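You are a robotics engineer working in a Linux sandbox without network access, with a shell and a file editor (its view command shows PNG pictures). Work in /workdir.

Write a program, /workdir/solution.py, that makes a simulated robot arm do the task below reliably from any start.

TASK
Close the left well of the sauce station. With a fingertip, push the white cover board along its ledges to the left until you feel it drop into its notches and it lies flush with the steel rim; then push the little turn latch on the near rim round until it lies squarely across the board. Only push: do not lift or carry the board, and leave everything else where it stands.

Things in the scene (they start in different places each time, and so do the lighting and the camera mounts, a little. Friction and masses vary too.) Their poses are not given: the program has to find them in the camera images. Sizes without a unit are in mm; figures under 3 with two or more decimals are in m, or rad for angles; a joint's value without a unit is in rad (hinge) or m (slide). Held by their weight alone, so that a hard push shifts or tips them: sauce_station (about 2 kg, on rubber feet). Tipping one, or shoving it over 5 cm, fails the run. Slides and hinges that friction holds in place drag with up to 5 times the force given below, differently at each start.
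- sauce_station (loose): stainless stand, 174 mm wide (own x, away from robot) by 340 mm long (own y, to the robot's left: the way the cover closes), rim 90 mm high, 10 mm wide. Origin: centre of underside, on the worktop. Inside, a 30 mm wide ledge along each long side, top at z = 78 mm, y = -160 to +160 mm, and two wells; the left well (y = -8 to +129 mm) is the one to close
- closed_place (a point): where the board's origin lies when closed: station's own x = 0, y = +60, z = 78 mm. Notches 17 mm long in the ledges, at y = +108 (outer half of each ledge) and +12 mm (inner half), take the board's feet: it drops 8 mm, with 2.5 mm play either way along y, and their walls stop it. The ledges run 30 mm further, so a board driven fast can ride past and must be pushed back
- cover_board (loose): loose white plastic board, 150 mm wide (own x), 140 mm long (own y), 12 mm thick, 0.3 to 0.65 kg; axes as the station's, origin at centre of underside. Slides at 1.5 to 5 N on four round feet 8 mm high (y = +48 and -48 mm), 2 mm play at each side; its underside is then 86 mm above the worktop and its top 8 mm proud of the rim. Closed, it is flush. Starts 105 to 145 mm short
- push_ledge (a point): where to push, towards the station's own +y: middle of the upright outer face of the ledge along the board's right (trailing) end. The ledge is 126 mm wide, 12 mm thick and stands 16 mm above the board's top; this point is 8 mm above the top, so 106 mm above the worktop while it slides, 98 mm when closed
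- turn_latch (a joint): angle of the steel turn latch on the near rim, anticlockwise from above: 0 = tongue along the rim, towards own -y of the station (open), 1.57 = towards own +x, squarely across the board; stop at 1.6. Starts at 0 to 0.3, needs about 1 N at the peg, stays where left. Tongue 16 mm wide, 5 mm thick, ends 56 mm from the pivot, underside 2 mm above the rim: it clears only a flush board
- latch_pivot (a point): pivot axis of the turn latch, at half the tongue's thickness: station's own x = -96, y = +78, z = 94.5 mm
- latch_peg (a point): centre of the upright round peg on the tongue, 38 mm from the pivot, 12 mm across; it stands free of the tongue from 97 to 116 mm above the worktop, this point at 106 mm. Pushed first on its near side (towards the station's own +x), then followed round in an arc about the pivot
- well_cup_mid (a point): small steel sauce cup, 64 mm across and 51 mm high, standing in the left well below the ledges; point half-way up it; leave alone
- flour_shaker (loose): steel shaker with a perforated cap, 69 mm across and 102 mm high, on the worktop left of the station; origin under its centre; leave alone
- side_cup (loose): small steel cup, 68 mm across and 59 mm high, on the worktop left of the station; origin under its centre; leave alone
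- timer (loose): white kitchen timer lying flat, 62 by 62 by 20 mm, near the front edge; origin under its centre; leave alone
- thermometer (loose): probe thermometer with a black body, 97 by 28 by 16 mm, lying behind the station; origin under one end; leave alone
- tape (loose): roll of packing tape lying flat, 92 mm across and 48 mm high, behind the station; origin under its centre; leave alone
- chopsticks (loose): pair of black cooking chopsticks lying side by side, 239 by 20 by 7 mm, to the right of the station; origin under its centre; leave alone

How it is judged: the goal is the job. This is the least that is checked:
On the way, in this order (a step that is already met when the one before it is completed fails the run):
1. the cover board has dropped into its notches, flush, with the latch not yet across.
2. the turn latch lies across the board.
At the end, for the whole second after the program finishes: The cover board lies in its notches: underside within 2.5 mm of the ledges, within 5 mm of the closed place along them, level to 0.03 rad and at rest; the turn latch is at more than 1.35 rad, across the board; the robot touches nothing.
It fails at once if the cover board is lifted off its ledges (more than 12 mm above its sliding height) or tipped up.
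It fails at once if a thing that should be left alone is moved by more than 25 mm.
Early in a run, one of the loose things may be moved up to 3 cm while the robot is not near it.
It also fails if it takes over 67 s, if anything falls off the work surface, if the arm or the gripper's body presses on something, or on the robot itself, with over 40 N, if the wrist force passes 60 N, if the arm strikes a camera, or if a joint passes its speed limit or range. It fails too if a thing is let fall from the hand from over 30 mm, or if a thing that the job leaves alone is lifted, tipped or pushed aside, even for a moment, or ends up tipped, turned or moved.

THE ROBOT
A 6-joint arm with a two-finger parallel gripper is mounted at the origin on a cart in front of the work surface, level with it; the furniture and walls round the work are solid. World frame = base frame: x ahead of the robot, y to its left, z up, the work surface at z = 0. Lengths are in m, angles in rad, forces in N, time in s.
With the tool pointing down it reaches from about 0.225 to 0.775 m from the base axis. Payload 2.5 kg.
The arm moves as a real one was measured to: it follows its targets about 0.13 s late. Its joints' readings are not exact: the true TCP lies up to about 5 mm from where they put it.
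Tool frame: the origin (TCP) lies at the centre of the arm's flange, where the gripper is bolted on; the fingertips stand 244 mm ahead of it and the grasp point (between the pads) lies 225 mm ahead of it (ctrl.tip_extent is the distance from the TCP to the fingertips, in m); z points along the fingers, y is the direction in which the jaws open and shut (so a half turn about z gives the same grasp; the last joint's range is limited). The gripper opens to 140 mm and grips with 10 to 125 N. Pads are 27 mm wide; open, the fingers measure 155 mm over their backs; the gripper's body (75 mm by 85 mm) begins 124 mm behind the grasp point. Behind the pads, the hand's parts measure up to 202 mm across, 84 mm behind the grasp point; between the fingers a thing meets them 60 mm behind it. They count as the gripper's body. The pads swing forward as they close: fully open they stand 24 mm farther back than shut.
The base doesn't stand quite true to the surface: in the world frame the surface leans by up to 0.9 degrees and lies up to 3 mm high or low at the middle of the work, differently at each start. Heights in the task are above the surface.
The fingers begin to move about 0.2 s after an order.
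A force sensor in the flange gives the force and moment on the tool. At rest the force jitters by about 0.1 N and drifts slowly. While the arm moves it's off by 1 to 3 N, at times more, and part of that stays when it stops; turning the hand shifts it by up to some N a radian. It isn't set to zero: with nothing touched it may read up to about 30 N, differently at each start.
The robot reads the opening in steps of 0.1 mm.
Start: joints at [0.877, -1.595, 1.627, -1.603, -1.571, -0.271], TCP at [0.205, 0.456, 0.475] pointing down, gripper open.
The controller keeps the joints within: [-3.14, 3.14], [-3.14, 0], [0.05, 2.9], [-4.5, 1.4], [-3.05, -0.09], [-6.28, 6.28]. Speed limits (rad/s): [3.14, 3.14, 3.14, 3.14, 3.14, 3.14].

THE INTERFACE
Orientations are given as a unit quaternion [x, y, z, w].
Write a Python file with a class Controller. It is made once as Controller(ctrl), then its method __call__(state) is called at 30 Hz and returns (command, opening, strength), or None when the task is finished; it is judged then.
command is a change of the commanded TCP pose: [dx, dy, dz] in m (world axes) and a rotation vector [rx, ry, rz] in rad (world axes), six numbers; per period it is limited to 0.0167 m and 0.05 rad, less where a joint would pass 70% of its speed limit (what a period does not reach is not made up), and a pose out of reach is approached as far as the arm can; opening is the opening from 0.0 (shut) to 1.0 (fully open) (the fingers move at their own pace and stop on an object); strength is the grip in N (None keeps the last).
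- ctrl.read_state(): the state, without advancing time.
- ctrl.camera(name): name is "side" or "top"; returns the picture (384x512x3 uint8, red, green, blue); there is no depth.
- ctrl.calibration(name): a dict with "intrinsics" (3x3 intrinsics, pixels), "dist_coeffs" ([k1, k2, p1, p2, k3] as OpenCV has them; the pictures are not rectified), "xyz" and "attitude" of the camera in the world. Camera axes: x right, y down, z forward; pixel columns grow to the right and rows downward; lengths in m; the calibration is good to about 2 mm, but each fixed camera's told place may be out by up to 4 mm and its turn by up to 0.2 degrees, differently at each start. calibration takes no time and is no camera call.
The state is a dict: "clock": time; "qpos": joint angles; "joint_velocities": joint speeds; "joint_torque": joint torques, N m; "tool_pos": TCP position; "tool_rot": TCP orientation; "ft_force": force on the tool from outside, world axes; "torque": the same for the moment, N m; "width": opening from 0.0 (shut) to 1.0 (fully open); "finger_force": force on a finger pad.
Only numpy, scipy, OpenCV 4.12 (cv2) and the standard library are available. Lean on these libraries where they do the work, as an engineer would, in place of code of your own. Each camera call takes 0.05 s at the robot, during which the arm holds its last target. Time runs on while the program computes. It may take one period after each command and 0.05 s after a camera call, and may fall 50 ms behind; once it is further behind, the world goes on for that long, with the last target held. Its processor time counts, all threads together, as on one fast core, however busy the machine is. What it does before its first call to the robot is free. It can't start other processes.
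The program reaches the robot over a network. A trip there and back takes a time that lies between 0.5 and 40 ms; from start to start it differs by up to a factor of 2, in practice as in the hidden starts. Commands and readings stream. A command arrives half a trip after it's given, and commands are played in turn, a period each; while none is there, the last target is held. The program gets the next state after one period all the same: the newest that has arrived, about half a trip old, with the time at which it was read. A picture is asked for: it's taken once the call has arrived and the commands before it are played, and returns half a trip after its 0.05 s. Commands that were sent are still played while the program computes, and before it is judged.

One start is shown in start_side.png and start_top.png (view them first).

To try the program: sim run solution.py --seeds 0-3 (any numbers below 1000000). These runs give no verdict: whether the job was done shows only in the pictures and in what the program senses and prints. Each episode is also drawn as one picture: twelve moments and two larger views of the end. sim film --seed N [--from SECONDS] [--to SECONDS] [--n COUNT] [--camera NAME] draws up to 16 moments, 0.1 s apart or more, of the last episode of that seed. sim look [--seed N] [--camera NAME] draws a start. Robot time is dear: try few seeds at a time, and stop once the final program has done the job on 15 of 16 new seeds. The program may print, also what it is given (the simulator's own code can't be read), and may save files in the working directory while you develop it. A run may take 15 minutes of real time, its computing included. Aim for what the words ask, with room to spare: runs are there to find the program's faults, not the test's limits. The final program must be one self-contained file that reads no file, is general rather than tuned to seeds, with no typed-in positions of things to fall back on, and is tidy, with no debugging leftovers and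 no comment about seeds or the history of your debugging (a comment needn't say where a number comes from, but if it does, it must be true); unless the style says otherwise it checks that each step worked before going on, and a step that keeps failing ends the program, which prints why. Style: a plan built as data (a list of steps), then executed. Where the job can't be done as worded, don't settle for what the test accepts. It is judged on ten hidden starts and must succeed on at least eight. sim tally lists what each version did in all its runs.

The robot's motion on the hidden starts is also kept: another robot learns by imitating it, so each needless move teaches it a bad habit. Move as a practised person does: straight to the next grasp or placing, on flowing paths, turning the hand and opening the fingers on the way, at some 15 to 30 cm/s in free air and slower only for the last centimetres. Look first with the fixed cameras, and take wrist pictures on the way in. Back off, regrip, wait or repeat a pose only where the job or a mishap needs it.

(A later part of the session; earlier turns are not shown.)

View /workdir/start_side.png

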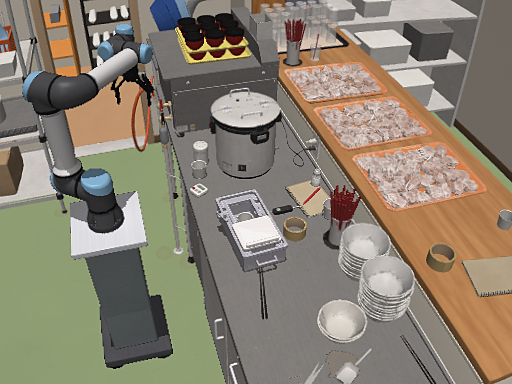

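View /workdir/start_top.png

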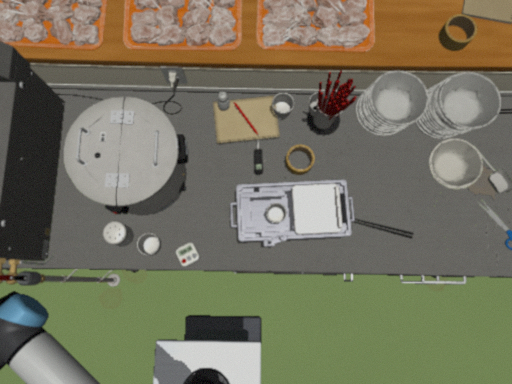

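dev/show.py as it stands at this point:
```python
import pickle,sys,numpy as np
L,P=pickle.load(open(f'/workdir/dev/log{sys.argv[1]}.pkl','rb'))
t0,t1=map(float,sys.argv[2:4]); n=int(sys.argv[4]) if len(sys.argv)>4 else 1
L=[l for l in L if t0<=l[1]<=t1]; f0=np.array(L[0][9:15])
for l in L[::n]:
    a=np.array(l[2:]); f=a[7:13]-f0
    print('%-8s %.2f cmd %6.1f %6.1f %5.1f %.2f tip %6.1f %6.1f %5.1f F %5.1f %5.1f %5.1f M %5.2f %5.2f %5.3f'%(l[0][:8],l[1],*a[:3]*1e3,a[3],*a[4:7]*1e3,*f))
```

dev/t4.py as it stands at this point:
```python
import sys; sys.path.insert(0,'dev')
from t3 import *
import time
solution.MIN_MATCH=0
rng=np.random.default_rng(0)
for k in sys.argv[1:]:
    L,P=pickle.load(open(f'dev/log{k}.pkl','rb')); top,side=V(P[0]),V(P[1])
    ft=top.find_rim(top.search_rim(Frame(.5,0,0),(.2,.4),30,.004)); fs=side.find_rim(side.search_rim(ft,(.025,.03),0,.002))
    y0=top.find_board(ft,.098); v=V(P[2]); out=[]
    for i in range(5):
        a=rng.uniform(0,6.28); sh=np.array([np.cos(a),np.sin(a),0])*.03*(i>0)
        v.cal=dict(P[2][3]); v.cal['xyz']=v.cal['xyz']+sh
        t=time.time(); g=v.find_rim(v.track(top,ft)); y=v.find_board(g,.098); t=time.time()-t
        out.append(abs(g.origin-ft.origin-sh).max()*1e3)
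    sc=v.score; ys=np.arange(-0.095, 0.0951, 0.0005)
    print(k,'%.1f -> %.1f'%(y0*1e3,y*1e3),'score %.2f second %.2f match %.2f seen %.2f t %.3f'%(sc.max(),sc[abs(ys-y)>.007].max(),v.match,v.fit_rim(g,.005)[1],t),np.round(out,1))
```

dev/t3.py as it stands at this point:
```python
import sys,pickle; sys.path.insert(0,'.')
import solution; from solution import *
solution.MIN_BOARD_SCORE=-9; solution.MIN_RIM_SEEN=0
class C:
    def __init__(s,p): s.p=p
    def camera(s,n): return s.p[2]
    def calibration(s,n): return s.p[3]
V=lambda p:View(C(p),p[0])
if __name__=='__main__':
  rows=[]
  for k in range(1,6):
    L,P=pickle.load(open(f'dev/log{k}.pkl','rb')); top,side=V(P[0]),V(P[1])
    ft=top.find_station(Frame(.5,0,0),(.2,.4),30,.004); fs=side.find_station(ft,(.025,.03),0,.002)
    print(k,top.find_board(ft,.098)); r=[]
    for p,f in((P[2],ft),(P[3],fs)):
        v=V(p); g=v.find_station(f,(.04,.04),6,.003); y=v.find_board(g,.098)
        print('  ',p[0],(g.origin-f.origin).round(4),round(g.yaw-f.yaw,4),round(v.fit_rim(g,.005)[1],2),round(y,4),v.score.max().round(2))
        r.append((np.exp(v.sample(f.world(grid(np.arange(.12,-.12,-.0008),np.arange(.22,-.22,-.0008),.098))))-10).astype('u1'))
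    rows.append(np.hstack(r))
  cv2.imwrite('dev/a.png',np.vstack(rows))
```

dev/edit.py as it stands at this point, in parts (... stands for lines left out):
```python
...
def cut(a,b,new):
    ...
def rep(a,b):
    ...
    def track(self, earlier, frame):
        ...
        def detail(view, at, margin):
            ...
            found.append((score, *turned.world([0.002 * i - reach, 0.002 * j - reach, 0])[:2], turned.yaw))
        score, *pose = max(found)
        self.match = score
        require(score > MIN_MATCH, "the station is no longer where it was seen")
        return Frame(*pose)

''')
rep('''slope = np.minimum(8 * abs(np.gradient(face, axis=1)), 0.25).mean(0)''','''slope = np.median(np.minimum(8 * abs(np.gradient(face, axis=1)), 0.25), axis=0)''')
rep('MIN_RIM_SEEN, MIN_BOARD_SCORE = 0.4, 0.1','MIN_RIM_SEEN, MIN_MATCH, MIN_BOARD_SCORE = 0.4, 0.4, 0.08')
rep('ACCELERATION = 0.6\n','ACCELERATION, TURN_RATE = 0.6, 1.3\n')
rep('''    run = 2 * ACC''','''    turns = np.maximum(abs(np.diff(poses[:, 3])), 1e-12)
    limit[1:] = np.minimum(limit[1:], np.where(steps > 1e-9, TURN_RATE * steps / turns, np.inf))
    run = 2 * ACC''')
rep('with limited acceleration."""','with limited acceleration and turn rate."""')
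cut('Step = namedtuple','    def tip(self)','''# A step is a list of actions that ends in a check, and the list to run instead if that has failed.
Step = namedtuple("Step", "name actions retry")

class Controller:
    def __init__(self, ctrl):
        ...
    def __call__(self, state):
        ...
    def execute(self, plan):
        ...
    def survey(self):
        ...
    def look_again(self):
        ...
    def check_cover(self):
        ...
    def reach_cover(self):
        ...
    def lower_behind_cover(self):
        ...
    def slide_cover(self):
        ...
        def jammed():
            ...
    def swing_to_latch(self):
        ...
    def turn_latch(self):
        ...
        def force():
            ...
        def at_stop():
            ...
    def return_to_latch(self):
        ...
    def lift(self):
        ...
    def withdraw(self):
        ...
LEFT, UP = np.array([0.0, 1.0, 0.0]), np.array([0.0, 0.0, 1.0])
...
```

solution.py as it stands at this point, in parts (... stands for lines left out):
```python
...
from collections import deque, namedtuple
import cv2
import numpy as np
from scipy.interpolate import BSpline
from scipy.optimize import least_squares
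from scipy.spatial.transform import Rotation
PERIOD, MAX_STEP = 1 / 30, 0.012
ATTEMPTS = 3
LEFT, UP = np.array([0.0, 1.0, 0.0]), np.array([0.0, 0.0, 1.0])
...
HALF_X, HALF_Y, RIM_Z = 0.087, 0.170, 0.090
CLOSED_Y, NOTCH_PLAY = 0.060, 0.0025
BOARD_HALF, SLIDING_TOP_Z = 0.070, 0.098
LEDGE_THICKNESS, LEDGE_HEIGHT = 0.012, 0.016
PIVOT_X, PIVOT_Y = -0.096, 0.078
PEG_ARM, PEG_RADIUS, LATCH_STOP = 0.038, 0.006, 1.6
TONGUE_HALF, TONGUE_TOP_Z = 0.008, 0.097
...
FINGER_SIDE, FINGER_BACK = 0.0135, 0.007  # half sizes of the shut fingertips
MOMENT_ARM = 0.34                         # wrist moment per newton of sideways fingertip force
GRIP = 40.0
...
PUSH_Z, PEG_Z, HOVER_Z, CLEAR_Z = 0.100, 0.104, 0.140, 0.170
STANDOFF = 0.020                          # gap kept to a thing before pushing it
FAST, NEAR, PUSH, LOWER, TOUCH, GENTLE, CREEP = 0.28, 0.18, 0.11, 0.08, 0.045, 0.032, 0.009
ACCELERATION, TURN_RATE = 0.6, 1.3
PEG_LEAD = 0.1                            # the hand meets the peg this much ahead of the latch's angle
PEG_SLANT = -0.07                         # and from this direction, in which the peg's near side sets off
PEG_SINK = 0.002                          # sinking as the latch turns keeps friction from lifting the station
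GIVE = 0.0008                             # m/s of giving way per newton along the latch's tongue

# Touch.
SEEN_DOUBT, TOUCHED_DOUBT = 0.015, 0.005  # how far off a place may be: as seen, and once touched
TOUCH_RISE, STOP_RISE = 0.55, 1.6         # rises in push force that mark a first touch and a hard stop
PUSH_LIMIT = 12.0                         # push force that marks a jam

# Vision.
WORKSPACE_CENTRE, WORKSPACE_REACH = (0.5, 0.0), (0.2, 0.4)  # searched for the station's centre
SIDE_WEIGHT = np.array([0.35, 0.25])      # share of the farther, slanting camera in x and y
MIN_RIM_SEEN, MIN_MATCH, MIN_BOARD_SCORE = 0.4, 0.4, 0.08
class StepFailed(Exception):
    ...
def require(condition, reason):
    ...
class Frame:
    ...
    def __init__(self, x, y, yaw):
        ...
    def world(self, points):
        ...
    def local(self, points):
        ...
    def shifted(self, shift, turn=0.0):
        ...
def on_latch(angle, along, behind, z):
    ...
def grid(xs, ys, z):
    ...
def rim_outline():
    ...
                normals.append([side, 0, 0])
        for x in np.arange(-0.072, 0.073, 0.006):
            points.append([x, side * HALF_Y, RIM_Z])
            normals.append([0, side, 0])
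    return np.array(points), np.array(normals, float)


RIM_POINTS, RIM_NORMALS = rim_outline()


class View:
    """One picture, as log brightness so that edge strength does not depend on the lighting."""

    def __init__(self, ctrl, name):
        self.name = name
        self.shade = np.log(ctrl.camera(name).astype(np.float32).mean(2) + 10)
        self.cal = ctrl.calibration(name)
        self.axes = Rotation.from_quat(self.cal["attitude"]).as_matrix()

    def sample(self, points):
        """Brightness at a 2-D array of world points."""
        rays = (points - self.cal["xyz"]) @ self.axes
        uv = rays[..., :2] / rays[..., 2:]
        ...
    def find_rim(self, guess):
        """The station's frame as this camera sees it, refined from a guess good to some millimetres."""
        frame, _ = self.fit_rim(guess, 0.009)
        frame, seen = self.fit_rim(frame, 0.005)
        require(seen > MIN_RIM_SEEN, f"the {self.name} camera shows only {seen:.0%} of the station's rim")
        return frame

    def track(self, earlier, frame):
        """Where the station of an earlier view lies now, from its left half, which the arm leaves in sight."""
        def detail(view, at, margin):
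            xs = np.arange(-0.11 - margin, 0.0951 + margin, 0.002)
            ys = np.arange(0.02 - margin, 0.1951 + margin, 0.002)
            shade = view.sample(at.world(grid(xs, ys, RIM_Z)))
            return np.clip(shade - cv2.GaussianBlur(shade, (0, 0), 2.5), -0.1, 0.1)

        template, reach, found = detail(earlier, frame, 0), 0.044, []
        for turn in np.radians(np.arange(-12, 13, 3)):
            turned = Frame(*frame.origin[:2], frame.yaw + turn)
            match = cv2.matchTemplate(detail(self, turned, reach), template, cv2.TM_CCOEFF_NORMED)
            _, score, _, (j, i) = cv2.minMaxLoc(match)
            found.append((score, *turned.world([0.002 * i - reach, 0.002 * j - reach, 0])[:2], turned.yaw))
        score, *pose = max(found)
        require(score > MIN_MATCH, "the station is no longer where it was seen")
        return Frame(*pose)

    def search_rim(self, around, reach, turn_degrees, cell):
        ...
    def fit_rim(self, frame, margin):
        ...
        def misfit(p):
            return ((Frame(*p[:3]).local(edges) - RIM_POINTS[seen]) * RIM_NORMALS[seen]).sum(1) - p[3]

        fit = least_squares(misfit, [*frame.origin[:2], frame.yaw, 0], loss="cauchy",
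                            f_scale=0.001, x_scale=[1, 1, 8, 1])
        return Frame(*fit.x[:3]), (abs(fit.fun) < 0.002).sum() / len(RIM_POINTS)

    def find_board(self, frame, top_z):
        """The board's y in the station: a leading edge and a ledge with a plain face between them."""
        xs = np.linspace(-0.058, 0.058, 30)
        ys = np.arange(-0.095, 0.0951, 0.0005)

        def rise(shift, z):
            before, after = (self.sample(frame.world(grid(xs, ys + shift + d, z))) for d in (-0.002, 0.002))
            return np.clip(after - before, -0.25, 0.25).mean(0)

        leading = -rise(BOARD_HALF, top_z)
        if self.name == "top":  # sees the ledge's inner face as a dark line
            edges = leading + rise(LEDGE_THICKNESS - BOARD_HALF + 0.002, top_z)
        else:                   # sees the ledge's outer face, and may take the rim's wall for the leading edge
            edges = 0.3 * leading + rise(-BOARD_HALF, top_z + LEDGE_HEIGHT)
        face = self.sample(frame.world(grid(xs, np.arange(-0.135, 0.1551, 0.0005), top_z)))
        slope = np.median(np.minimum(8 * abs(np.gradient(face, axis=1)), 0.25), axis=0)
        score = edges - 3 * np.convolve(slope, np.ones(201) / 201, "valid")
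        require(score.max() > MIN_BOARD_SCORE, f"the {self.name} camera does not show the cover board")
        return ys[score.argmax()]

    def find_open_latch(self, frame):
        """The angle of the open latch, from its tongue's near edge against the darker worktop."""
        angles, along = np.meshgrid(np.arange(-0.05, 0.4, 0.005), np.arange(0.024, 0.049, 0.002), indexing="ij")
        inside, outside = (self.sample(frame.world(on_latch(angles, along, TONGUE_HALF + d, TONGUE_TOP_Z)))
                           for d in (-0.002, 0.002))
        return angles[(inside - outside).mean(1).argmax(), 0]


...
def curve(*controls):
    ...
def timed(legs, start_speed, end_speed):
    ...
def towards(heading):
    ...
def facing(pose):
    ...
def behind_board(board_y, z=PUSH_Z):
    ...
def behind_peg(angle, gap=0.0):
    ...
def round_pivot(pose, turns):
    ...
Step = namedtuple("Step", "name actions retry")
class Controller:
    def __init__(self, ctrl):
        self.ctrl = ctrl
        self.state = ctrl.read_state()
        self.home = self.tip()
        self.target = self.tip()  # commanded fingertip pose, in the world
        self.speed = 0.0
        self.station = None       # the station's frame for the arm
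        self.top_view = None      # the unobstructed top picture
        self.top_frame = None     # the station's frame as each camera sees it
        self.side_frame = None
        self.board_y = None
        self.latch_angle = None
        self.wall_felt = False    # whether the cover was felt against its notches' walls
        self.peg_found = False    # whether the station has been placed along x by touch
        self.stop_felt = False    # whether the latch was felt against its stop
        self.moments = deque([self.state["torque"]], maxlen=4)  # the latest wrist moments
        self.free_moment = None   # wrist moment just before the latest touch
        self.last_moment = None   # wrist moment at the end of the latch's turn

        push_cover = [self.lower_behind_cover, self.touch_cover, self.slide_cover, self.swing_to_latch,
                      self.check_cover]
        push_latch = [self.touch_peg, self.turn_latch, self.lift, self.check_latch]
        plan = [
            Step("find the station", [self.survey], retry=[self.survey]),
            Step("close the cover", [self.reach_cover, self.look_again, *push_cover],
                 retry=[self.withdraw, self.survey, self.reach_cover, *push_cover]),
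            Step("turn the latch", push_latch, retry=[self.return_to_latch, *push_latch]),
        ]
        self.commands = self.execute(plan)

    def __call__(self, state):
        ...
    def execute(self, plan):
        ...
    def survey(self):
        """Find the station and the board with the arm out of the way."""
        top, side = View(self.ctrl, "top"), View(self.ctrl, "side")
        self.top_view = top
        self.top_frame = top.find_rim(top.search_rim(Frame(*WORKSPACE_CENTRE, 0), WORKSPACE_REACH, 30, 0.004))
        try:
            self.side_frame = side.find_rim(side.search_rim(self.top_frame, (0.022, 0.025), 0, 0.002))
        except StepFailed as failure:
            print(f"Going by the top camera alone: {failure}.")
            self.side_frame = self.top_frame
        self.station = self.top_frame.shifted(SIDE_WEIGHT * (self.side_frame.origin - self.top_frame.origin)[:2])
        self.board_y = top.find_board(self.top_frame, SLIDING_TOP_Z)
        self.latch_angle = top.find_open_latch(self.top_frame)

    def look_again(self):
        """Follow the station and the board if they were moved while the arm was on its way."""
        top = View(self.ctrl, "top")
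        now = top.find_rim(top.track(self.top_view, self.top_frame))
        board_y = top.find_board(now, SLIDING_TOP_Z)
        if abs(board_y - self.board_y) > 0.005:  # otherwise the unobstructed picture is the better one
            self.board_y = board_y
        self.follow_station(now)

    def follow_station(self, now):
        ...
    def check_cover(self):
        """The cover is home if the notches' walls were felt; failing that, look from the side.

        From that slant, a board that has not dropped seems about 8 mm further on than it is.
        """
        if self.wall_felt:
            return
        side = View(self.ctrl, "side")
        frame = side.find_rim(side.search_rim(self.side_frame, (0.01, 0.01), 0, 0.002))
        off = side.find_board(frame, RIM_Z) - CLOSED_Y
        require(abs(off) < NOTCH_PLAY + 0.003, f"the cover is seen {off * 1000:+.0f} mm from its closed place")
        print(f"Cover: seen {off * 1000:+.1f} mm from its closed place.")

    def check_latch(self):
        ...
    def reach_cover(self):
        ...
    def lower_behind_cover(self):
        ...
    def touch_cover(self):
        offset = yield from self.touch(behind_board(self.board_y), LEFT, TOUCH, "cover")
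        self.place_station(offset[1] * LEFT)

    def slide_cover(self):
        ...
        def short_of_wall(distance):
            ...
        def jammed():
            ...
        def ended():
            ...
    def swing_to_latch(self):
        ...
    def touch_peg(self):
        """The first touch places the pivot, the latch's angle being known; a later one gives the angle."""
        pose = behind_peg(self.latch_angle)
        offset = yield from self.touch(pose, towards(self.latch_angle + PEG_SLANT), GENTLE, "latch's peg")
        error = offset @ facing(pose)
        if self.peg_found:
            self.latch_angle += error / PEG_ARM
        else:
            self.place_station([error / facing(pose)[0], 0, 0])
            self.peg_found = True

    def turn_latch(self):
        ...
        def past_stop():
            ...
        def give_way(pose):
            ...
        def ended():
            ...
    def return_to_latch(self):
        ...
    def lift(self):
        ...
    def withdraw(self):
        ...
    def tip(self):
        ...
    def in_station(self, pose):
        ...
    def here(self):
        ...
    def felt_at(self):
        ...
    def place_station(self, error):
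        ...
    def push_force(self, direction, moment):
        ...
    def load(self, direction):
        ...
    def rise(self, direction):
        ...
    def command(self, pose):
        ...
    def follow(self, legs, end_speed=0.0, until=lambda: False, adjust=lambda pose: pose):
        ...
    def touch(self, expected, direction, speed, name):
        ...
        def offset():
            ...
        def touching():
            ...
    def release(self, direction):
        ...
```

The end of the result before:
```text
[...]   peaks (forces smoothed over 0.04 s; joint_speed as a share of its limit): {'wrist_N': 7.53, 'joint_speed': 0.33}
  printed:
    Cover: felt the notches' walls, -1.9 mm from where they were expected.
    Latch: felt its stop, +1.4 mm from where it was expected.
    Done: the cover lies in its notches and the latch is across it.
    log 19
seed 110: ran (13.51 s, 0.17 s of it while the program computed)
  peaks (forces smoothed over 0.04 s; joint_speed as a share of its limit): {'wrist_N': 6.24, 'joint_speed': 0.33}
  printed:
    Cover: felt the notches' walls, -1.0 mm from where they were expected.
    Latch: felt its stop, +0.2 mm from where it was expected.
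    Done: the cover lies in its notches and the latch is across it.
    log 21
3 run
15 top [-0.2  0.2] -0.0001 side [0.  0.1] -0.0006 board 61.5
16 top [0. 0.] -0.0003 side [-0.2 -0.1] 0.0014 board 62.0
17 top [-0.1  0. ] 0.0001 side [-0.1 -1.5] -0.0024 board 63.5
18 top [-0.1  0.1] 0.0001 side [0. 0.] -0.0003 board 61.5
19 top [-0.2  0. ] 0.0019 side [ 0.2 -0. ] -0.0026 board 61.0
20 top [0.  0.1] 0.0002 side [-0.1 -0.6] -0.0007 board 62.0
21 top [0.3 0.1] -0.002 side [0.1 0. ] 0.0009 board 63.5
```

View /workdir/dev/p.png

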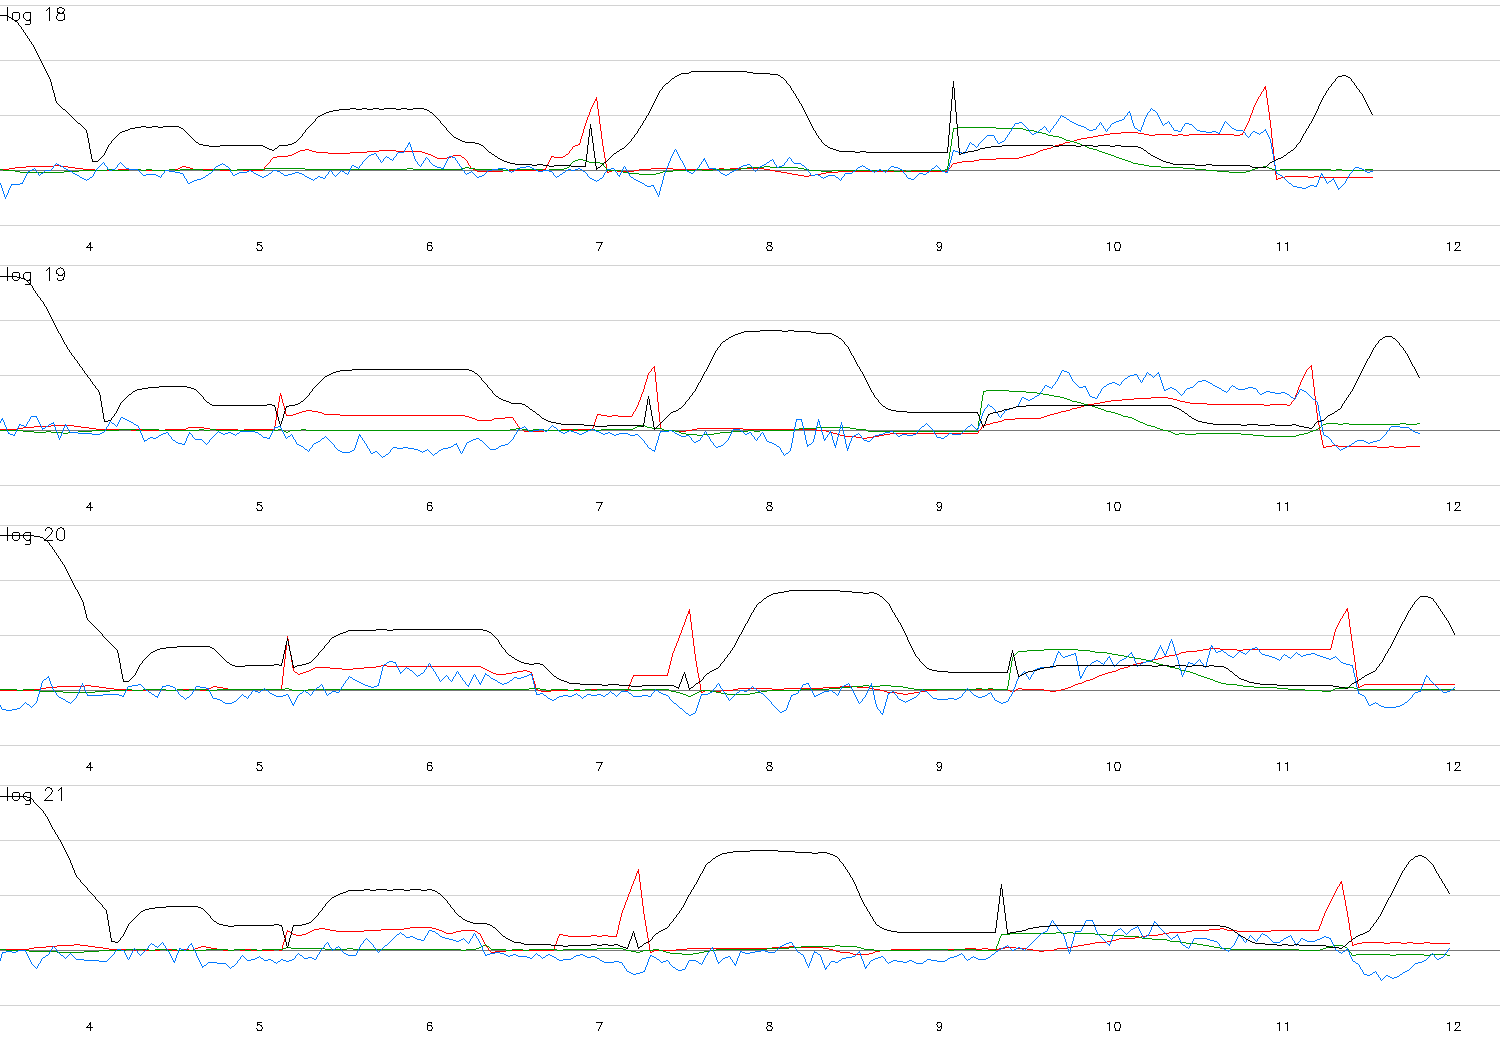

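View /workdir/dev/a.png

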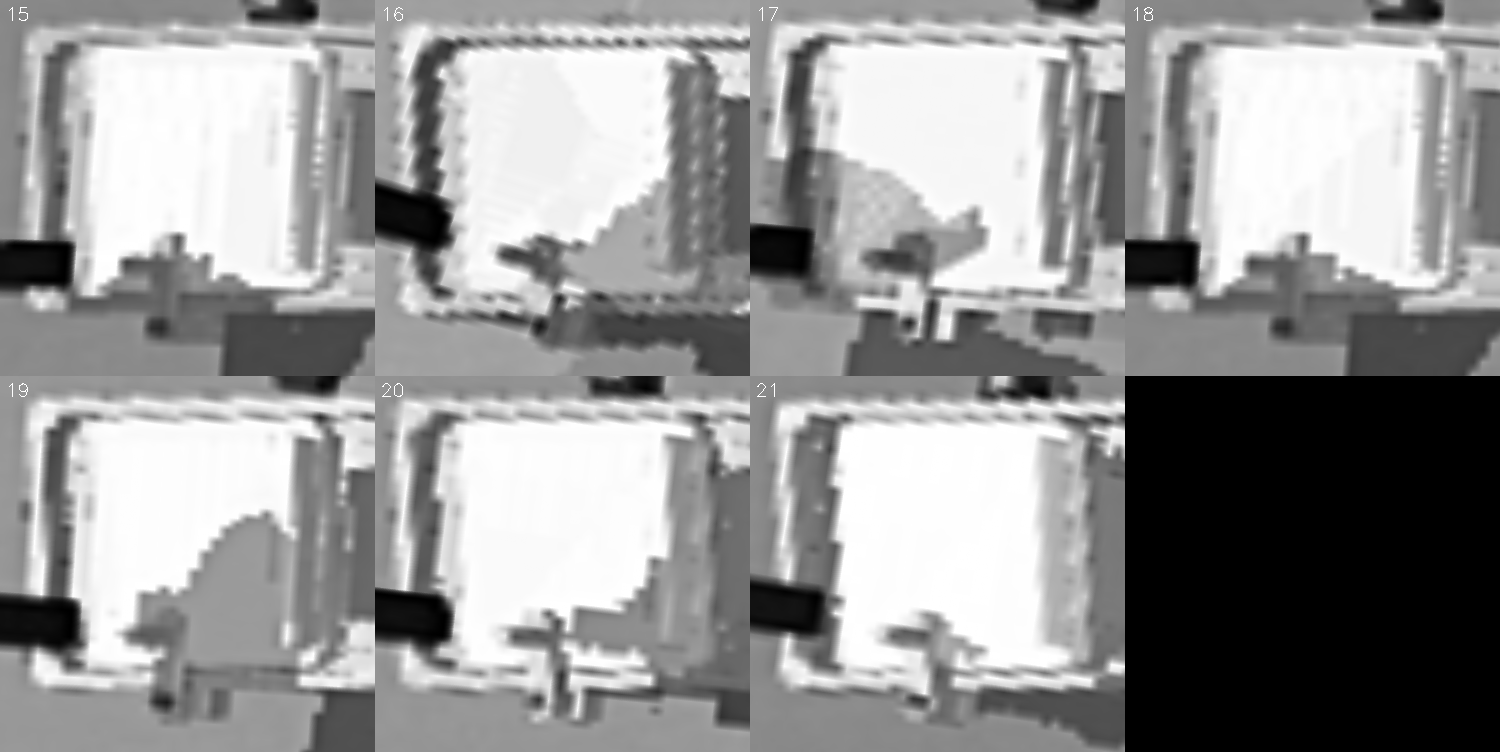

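```bash
cd /workdir; cat > dev/t9.py <<'E'
import pickle,numpy as np
for k in [0,4,6,7,8,9,10,11,12,13,14,15,16,17,18,19,20,21]:
    L,P=pickle.load(open(f'dev/log{k}.pkl','rb')); A=np.array([l[1:] for l in L]); tip=A[:,5:8]; M=A[:,11:13]/.34
    i0=np.argmax(tip[:,2]<.106+.01*(k==11)); r=np.r_[0,0,0,-(M[3:,0]-M[:-3,0])]; i=i0+np.argmax(r[i0:]>.55)
    o='%d cover free %.2f touch %.2f then %.2f'%(k,r[i0:i-1].max(),r[i:i+3].max(),-(M[i+3:i+8,0].mean()-M[i-3,0]))
    if k>=15:
        j0=np.argmax((tip[:,0]<-.11)&(tip[:,1]>.025)&(A[:,0]>7)); r=np.r_[0,0,0,M[3:,1]-M[:-3,1]]; j=j0+np.argmax(r[j0:]>.55); o+=' | peg free %.2f touch %.2f'%(r[j0:j-1].max(),r[j:j+3].max())
    print(o)
E
python3 dev/t9.py
```

```text
0 cover free 0.36 touch 1.53 then 1.74
4 cover free 0.29 touch 0.97 then 1.10
6 cover free 0.23 touch 1.24 then 1.50
7 cover free 0.29 touch 4.58 then 1.96
8 cover free 0.27 touch 2.42 then 1.78
9 cover free 0.39 touch 0.88 then 1.25
10 cover free 0.23 touch 1.62 then 1.43
11 cover free 0.21 touch 0.87 then 1.33
12 cover free 0.32 touch 0.75 then 0.54
13 cover free 0.29 touch 1.49 then 1.45
14 cover free 0.33 touch 1.47 then 1.69
15 cover free 0.33 touch 1.23 then 1.68 | peg free 0.05 touch 3.75
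16 cover free 0.31 touch 1.77 then 1.64 | peg free 0.03 touch 2.95
17 cover free 0.29 touch 0.89 then 1.29 | peg free 0.06 touch 3.64
18 cover free 0.33 touch 1.23 then 1.68 | peg free 0.05 touch 3.93
19 cover free 0.27 touch 3.26 then 1.62 | peg free 0.06 touch 3.71
20 cover free 0.30 touch 4.81 then 1.86 | peg free 0.05 touch 3.45
21 cover free 0.28 touch 1.78 then 1.79 | peg free 0.06 touch 1.50
```

```bash
cd /workdir; cat > dev/t9.py <<'E'
import pickle,numpy as np
np.set_printoptions(linewidth=250,suppress=True)
for k in [4,9,11,12,15,16,17,19,20,21]:
    L,P=pickle.load(open(f'dev/log{k}.pkl','rb')); A=np.array([l[1:] for l in L]); tip=A[:,5:8]; M=A[:,11:13]/.34
    i0=np.argmax(A[:,3]<.1001+.0095*(k==11)); f=-(M[:,0]-M[i0,0])
    print(k,f[i0:i0+26].round(2)); 
    if k==17: print('  y',((tip[i0:i0+26,1]-tip[i0-4,1])*1e3).round(1))
E
python3 dev/t9.py
```

```text
4 [-0.    0.09  0.27  0.29  0.13  0.05  0.06  0.06  0.04  0.07  0.03  0.47  1.04  0.91  0.96  1.06  1.2   1.3   1.16  1.09  0.97  0.89  0.83  0.8   0.78  0.78]
9 [-0.    0.05  0.17  0.39  0.27  0.13  0.11  0.09  0.09  0.1   0.08  0.06  0.77  0.74  0.94  1.08  1.21  1.38  1.53  1.55  1.51  1.44  1.37  1.29  1.27  1.27]
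11 [-0.   -0.    0.13  0.21  0.13  0.04 -0.    0.   -0.01 -0.02 -0.04 -0.02 -0.01  0.72  0.72  0.86  1.05  1.21  1.37  1.44  1.37  1.34  1.34  1.37  1.38  1.35]
12 [-0.    0.04  0.22  0.32 -0.47 -0.58  0.06  0.19  0.17  0.12  0.08  0.03  0.03  0.09  0.09  0.2   0.28  0.45  0.57  0.63  0.6   0.46  0.34  0.24  0.17  0.12]
15 [-0.    0.01  0.08  0.33  0.2   0.06  0.03  0.01  0.02  0.02 -0.01  0.   -0.    0.02 -0.01 -0.   -0.02 -0.01  0.51  1.14  1.22  1.24  1.37  1.58  1.77  1.9 ]
16 [-0.    0.02  0.18  0.31  0.2   0.09  0.08  0.07  0.04  0.05  1.48  1.81  1.39  1.43  1.65  1.8   1.96  1.7   1.59  1.46  1.47  1.41  1.39  1.43  1.41  1.39]
17 [-0.    0.06  0.13  0.29  0.22  0.11  0.06  0.04  0.03  0.02  0.01  0.02  0.05  0.06  0.03  0.35  0.63  0.92  0.96  1.09  1.3   1.45  1.47  1.46  1.44  1.39]
  y [-0.  -0.   0.1  0.4  1.2  2.3  3.6  5.   6.5  7.9  9.4 10.9 12.4 13.9 15.4 16.8 20.  21.5 23.  24.5 26.2 28.2 30.7 33.6 36.8 40.2]
19 [-0.    0.03  0.19  0.27  0.19  0.09  0.06  0.03 -0.    0.01  0.02 -0.01  0.01  0.01  0.01  0.02  0.01  0.01  3.29  1.29  1.31  1.51  1.69  1.75  1.69  1.57]
20 [-0.   -0.    0.07  0.3   0.21  0.12  0.07  0.05  0.03  0.    0.04  0.    0.03  0.03  0.02  0.03  4.83  1.77  1.37  1.55  1.77  2.    2.08  2.06  1.96  1.92]
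21 [-0.   -0.02  0.09  0.28  0.2   0.09  0.03 -0.01 -0.01 -0.   -0.01  0.   -0.04 -0.09 -0.04 -0.05 -0.   -0.04  1.72  1.38  1.28  1.42  1.64  1.82  1.94  1.87]
```

```bash
cd /workdir; python3 dev/show.py 12 3.6 5.4 2; python3 dev/t4.py 6 7 8 9 10 12 13 14 19 20 21; python3 - <<'E'
import sys; sys.path.insert(0,'dev')
from t3 import *
L,P=pickle.load(open('dev/log12.pkl','rb')); top=V(P[0])
ft=top.find_rim(top.search_rim(Frame(.5,0,0),(.2,.4),30,.004))
for p in P:
    if p[0]=='top': print(p[1],V(p).find_board(ft,.098))
cv2.imwrite('dev/a.png',np.vstack([V(p).sample(ft.world(grid(np.arange(.12,-.12,-.0006),np.arange(.22,-.22,-.0006),.098))).__rpow__(np.e).clip(10,265).__sub__(10).astype('u1') for p in (P[0],P[2],P[3])]))
E
```

View /workdir/dev/a.png

```text
         3.62 cmd   -3.0 -162.9 153.0 -0.00 tip  -14.8 -133.1 167.3 F   0.0   0.0   0.0 M  0.00  0.00 0.000
         3.69 cmd   -0.9 -168.3 147.0 -0.00 tip   -9.6 -146.2 162.0 F   1.7  -1.0  -1.0 M -0.02 -0.02 0.005
         3.76 cmd   -0.1 -170.3 141.9 -0.00 tip   -5.5 -156.6 156.3 F   1.2  -1.4  -0.3 M -0.04 -0.02 0.005
         3.83 cmd   -0.0 -168.6 139.8 -0.00 tip   -2.7 -164.2 150.5 F   1.8  -1.3  -1.8 M -0.05 -0.03 0.009
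         4.03 cmd   -0.0 -164.1 139.4 -0.00 tip   -0.3 -170.4 140.4 F   0.5  -0.2  -0.9 M  0.03  0.02 0.018
         4.09 cmd   -0.0 -159.2 139.0 -0.00 tip   -0.1 -169.3 139.9 F   0.1  -0.2  -1.1 M -0.01  0.04 0.021
         4.16 cmd   -0.0 -153.9 138.6 -0.00 tip   -0.1 -166.2 139.5 F   0.4  -0.6  -1.2 M  0.05  0.03 0.010
         4.22 cmd   -0.0 -148.6 138.2 -0.00 tip   -0.0 -161.9 139.2 F   0.1  -0.2  -0.7 M  0.07  0.04 0.017
         4.29 cmd   -0.0 -143.3 137.7 -0.00 tip   -0.0 -156.9 138.8 F   1.0  -0.7  -1.6 M  0.09  0.03 0.017
         4.36 cmd   -0.0 -138.1 137.3 -0.00 tip   -0.0 -151.8 138.4 F   0.5  -0.2  -1.7 M  0.09  0.04 0.019
         4.42 cmd   -0.0 -132.8 136.8 -0.00 tip    0.0 -146.5 138.0 F   0.6  -0.4  -1.3 M  0.10  0.03 0.022
         4.49 cmd   -0.0 -127.5 136.4 -0.00 tip    0.0 -141.2 137.5 F   0.4  -1.2  -1.0 M  0.10  0.03 0.027
         4.56 cmd   -0.0 -122.2 135.9 -0.00 tip    0.0 -136.0 137.1 F   0.7   0.5  -0.8 M  0.10  0.03 0.012
         4.62 cmd   -0.0 -116.9 135.5 -0.00 tip    0.0 -130.7 136.7 F   0.9  -0.5  -0.8 M  0.10  0.04 0.017
         4.69 cmd   -0.0 -111.6 135.0 -0.00 tip    0.0 -125.4 136.2 F   1.0  -0.1  -0.8 M  0.10  0.03 0.021
         4.76 cmd   -0.0 -106.4 134.6 -0.00 tip    0.0 -120.1 135.8 F   0.7   0.2  -1.9 M  0.09  0.03 0.010
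         4.83 cmd   -0.0 -101.1 134.1 -0.00 tip    0.0 -114.8 135.3 F   1.2   0.2  -0.5 M  0.10  0.03 0.018
         4.89 cmd   -0.0  -95.8 133.7 -0.00 tip    0.0 -109.5 134.9 F   1.0  -0.4  -0.9 M  0.10  0.03 0.018
         4.96 cmd   -0.0  -90.5 133.2 -0.00 tip    0.0 -104.3 134.4 F  -0.5   0.7  -1.1 M  0.09  0.03 0.018
         5.03 cmd   -0.0  -85.2 132.7 -0.00 tip    0.0  -99.0 133.9 F   0.4  -0.9  -1.0 M  0.10  0.03 0.024
         5.09 cmd   -0.0  -80.0 132.2 -0.00 tip    0.0  -93.7 133.5 F  -0.3  -0.2  -1.0 M  0.10  0.04 0.026
         5.16 cmd   -0.0  -74.7 131.7 -0.00 tip    0.0  -88.4 133.0 F   1.3  -0.6  -1.2 M  0.09  0.04 0.007
         5.22 cmd   -0.0  -69.4 131.1 -0.00 tip    0.0  -83.1 132.5 F   1.3   0.1  -0.9 M  0.09  0.03 0.020
         5.29 cmd   -0.0  -64.1 130.4 -0.00 tip    0.0  -77.9 132.0 F   0.3   0.2  -1.5 M  0.10  0.03 0.014
         5.36 cmd   -0.0  -58.9 129.7 -0.00 tip    0.0  -72.6 131.4 F  -0.1  -1.1  -1.4 M  0.11  0.04 0.026
0.0 -0.07099999999999998
3.825 0.04900000000000013
9.3583 -0.07099999999999998
24.6833 -0.0875
Traceback (most recent call last):
  File "/workdir/dev/t4.py", line 15, in <module>
    sc=v.score; ys=np.arange(-0.095, 0.0951, 0.0005)
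       ^^^^^^^
AttributeError: 'View' object has no attribute 'score'
```

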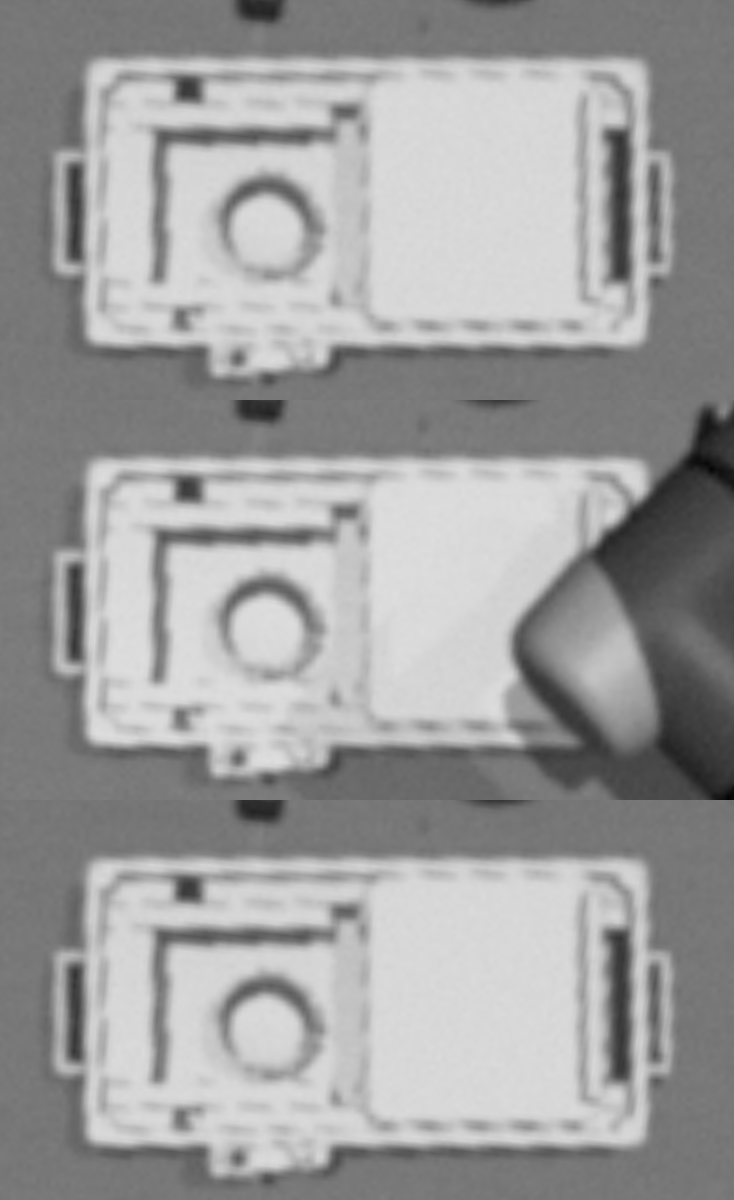

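```bash
cd /workdir; cat > dev/edit6.py <<'E'
s=open('solution.py').read()
def cut(a,b,new):
    global s
    i=s.index(a); j=s.index(b,i) if b else len(s); s=s[:i]+new+s[j:]
def rep(a,b):
    global s
    assert s.count(a)==1,a; s=s.replace(a,b)
cut('    def track(self','        score, *pose','''    def detail(self, frame, xs, ys):
        """A patch of the rim's plane with broad shading taken out, so that shadows matter little."""
        shade = self.sample(frame.world(grid(xs, ys, RIM_Z)))
        return np.clip(shade - cv2.GaussianBlur(shade, (0, 0), 2.5), -0.1, 0.1)

    def track(self, earlier, frame):
        """Where the station of an earlier view lies now, from its left half, which the arm leaves in sight."""
        def left_half(margin):
            return np.arange(-0.11 - margin, 0.0951 + margin, 0.002), np.arange(0.02 - margin, 0.1951 + margin, 0.002)

        template, reach, found = earlier.detail(frame, *left_half(0)), 0.044, []
        for turn in np.radians(np.arange(-12, 13, 3)):
            turned = Frame(*frame.origin[:2], frame.yaw + turn)
            match = cv2.matchTemplate(self.detail(turned, *left_half(reach)), template, cv2.TM_CCOEFF_NORMED)
            _, score, _, (j, i) = cv2.minMaxLoc(match)
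            found.append((score, *turned.world([0.002 * i - reach, 0.002 * j - reach, 0])[:2], turned.yaw))
''')
cut('    def find_board','        def rise(shift','''    def score_board(self, frame, top_z):
        """Evidence for the board at each of BOARD_PLACES: a leading edge and a ledge, with a plain face between."""
        xs, ys = np.linspace(-0.058, 0.058, 30), BOARD_PLACES

''')
cut('        slope = np.median','    def find_open_latch','''        slope = np.minimum(8 * abs(np.gradient(face, axis=1)), 0.25).mean(0)
        return edges - 3 * np.convolve(slope, np.ones(201) / 201, "valid")

''')
rep('''RIM_POINTS, RIM_NORMALS = rim_outline()
''','''RIM_POINTS, RIM_NORMALS = rim_outline()
BOARD_PLACES = np.arange(-0.095, 0.0951, 0.0005)


def find_board(sightings, top_z):
    """The board's y in the station, from pairs of a view and the station's frame in that view."""
    score = np.mean([view.score_board(frame, top_z) for view, frame in sightings], axis=0)
    require(score.max() > MIN_BOARD_SCORE, "the cover board is not to be seen")
    return BOARD_PLACES[score.argmax()]
''')
cut('        try:\n            self.side_frame','        self.latch_angle = top','''        sightings = [(top, self.top_frame)]
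        try:
            sightings.append((side, side.find_rim(side.search_rim(self.top_frame, (0.022, 0.025), 0, 0.002))))
        except StepFailed as failure:
            print(f"Going by the top camera alone: {failure}.")
        self.side_frame = sightings[-1][1]
        self.station = self.top_frame.shifted(SIDE_WEIGHT * (self.side_frame.origin - self.top_frame.origin)[:2])
        self.board_y = find_board(sightings, SLIDING_TOP_Z)
''')
cut('        """Follow the station and the board if','        self.follow_station(now)','''        """Follow the station if it was moved while the arm was on its way, and make sure the board was not."""
        top = View(self.ctrl, "top")
        now = top.find_rim(top.track(self.top_view, self.top_frame))
        xs, ys = np.arange(-0.07, 0.071, 0.002), self.board_y + BOARD_HALF + np.arange(-0.012, 0.0121, 0.002)
        edge = self.top_view.detail(self.top_frame, xs, ys[1:-1])
        match = cv2.matchTemplate(top.detail(now, xs, ys), edge, cv2.TM_CCOEFF_NORMED).max()
        require(match > MIN_MATCH, "the cover board is no longer where it was seen")
''')
rep('off = side.find_board(frame, RIM_Z) - CLOSED_Y','off = find_board([(side, frame)], RIM_Z) - CLOSED_Y')
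rep('''        offset = yield from self.touch(behind_board(self.board_y), LEFT, TOUCH, "cover")
''','''        speed = TOUCH if self.board_y < CLOSED_Y - SEEN_DOUBT else CREEP
        offset = yield from self.touch(behind_board(self.board_y), LEFT, speed, "cover")
''')
rep('''        offset = yield from self.touch(pose, towards(self.latch_angle + PEG_SLANT), GENTLE, "latch's peg")
''','''        speed = GENTLE if self.latch_angle < LATCH_STOP - SEEN_DOUBT / PEG_ARM else CREEP
        offset = yield from self.touch(pose, towards(self.latch_angle + PEG_SLANT), speed, "latch's peg")
''')
rep('maxlen=4','maxlen=6')
rep('TOUCH_RISE, STOP_RISE = 0.55, 1.6 ','TOUCH_RISE, STOP_RISE = 0.45, 1.6 ')
open('solution.py','w').write(s)
E
python3 dev/edit6.py; cat > dev/t10.py <<'E'
import sys; sys.path.insert(0,'dev')
from t3 import *
import glob
Y=BOARD_PLACES
def mar(sc): y=Y[sc.argmax()]; return '%.1f %.2f/%.2f'%(y*1e3,sc.max(),sc[abs(Y-y)>.008].max())
for k in range(22):
    L,P=pickle.load(open(f'dev/log{k}.pkl','rb')); top,side=V(P[0]),V(P[1])
    ft=top.find_rim(top.search_rim(Frame(.5,0,0),(.2,.4),30,.004)); fs=side.find_rim(side.search_rim(ft,(.022,.025),0,.002))
    sc=(top.score_board(ft,.098)+side.score_board(fs,.098))/2; yb=Y[sc.argmax()]
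    v=V(P[2]); now=v.find_rim(v.track(top,ft))
    xs,ys=np.arange(-0.07,0.071,0.002),yb+.07+np.arange(-0.012,0.0121,0.002); e=top.detail(ft,xs,ys[1:-1])
    m=[cv2.matchTemplate(v.detail(now,xs,ys+d),e,cv2.TM_CCOEFF_NORMED).max() for d in(0,.008,.015,.03,-.008,-.015,-.03)]
    w=V(P[-2])
    print(k,'both',mar(sc),'top',mar(top.score_board(ft,.098)),np.round(m,2),'end',mar(w.score_board(w.find_rim(fs),.09)))
E
python3 dev/t10.py
```

```text
0 both -71.0 0.29/0.06 top -71.0 0.31/0.21 [ 0.98  0.04  0.06  0.03 -0.12  0.08  0.05] end 62.0 0.11/0.04
1 both -69.0 0.36/0.11 top -69.5 0.48/0.20 [ 0.91  0.1  -0.    0.06 -0.49  0.18  0.14] end -81.5 -0.02/-0.15
2 both -69.0 0.36/0.16 top -69.5 0.47/0.20 [ 0.98  0.35 -0.11  0.17 -0.    0.11 -0.07] end -82.5 -0.01/-0.08
3 both -56.5 0.29/0.10 top -56.5 0.29/0.25 [ 0.97  0.14  0.1  -0.05  0.18  0.17  0.09] end -71.0 0.05/0.02
4 both -71.5 0.29/0.13 top -71.5 0.27/0.16 [ 0.98  0.13 -0.07  0.06 -0.3   0.06  0.1 ] end 61.5 0.23/0.05
5 both -70.5 0.32/0.15 top -69.5 0.42/0.17 [ 0.91  0.39 -0.2   0.17  0.05 -0.07 -0.03] end -62.0 -0.05/-0.09
6 both -69.0 0.36/0.16 top -69.5 0.47/0.20 [ 0.98  0.27 -0.18  0.16  0.11  0.07 -0.06] end 61.0 0.22/0.10
7 both -69.0 0.36/0.11 top -69.5 0.48/0.20 [ 0.91  0.11 -0.01  0.06 -0.49  0.19  0.14] end 61.0 0.20/0.03
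8 both -56.5 0.29/0.10 top -56.5 0.29/0.25 [ 0.98  0.16  0.09 -0.05  0.16  0.19  0.08] end 58.0 0.16/0.11
9 both -70.5 0.32/0.15 top -69.5 0.42/0.17 [ 0.91  0.37 -0.22  0.16  0.07 -0.07 -0.03] end 63.5 0.20/0.11
10 both -61.0 0.30/0.04 top -61.0 0.31/0.11 [ 0.98  0.16 -0.05  0.07 -0.12  0.05  0.02] end 62.0 0.24/0.06
11 both -51.0 0.33/0.05 top -51.0 0.37/0.11 [ 0.94  0.05  0.07  0.1  -0.31  0.03  0.02] end 58.5 0.18/0.10
12 both -70.5 0.28/0.12 top -71.0 0.27/0.15 [ 0.97  0.09  0.14  0.18 -0.15  0.05  0.11] end 61.5 0.16/0.04
13 both -82.0 0.35/0.08 top -82.0 0.39/0.22 [ 0.96  0.13 -0.07  0.2   0.17 -0.05  0.  ] end 62.5 0.21/0.04
14 both -55.5 0.37/0.06 top -55.5 0.46/0.15 [ 0.97  0.21  0.21  0.02 -0.36  0.1   0.06] end 62.0 0.22/0.11
15 both -55.5 0.37/0.06 top -55.5 0.46/0.15 [ 0.97  0.2   0.21  0.02 -0.37  0.1   0.06] end 61.5 0.20/0.09
16 both -82.0 0.35/0.08 top -82.0 0.39/0.22 [ 0.95  0.15 -0.09  0.2   0.16 -0.05  0.01] end 62.5 0.21/0.05
17 both -70.5 0.32/0.15 top -69.5 0.42/0.17 [ 0.92  0.38 -0.29  0.18  0.07 -0.11 -0.12] end 63.5 0.20/0.10
18 both -55.5 0.37/0.06 top -55.5 0.46/0.15 [ 0.97  0.2   0.21  0.02 -0.37  0.1   0.06] end 61.5 0.20/0.10
19 both -79.0 0.36/0.13 top -79.0 0.41/0.20 [ 0.98 -0.25  0.03  0.22 -0.43  0.09  0.15] end 61.0 0.19/-0.02
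20 both -83.5 0.31/0.08 top -83.0 0.33/0.22 [ 0.95  0.15  0.08 -0.01  0.01  0.    0.06] end 61.5 0.13/0.08
21 both -49.5 0.26/0.09 top -50.0 0.29/0.23 [ 0.97  0.22  0.1   0.03 -0.13  0.09  0.17] end 63.5 0.20/0.15
```

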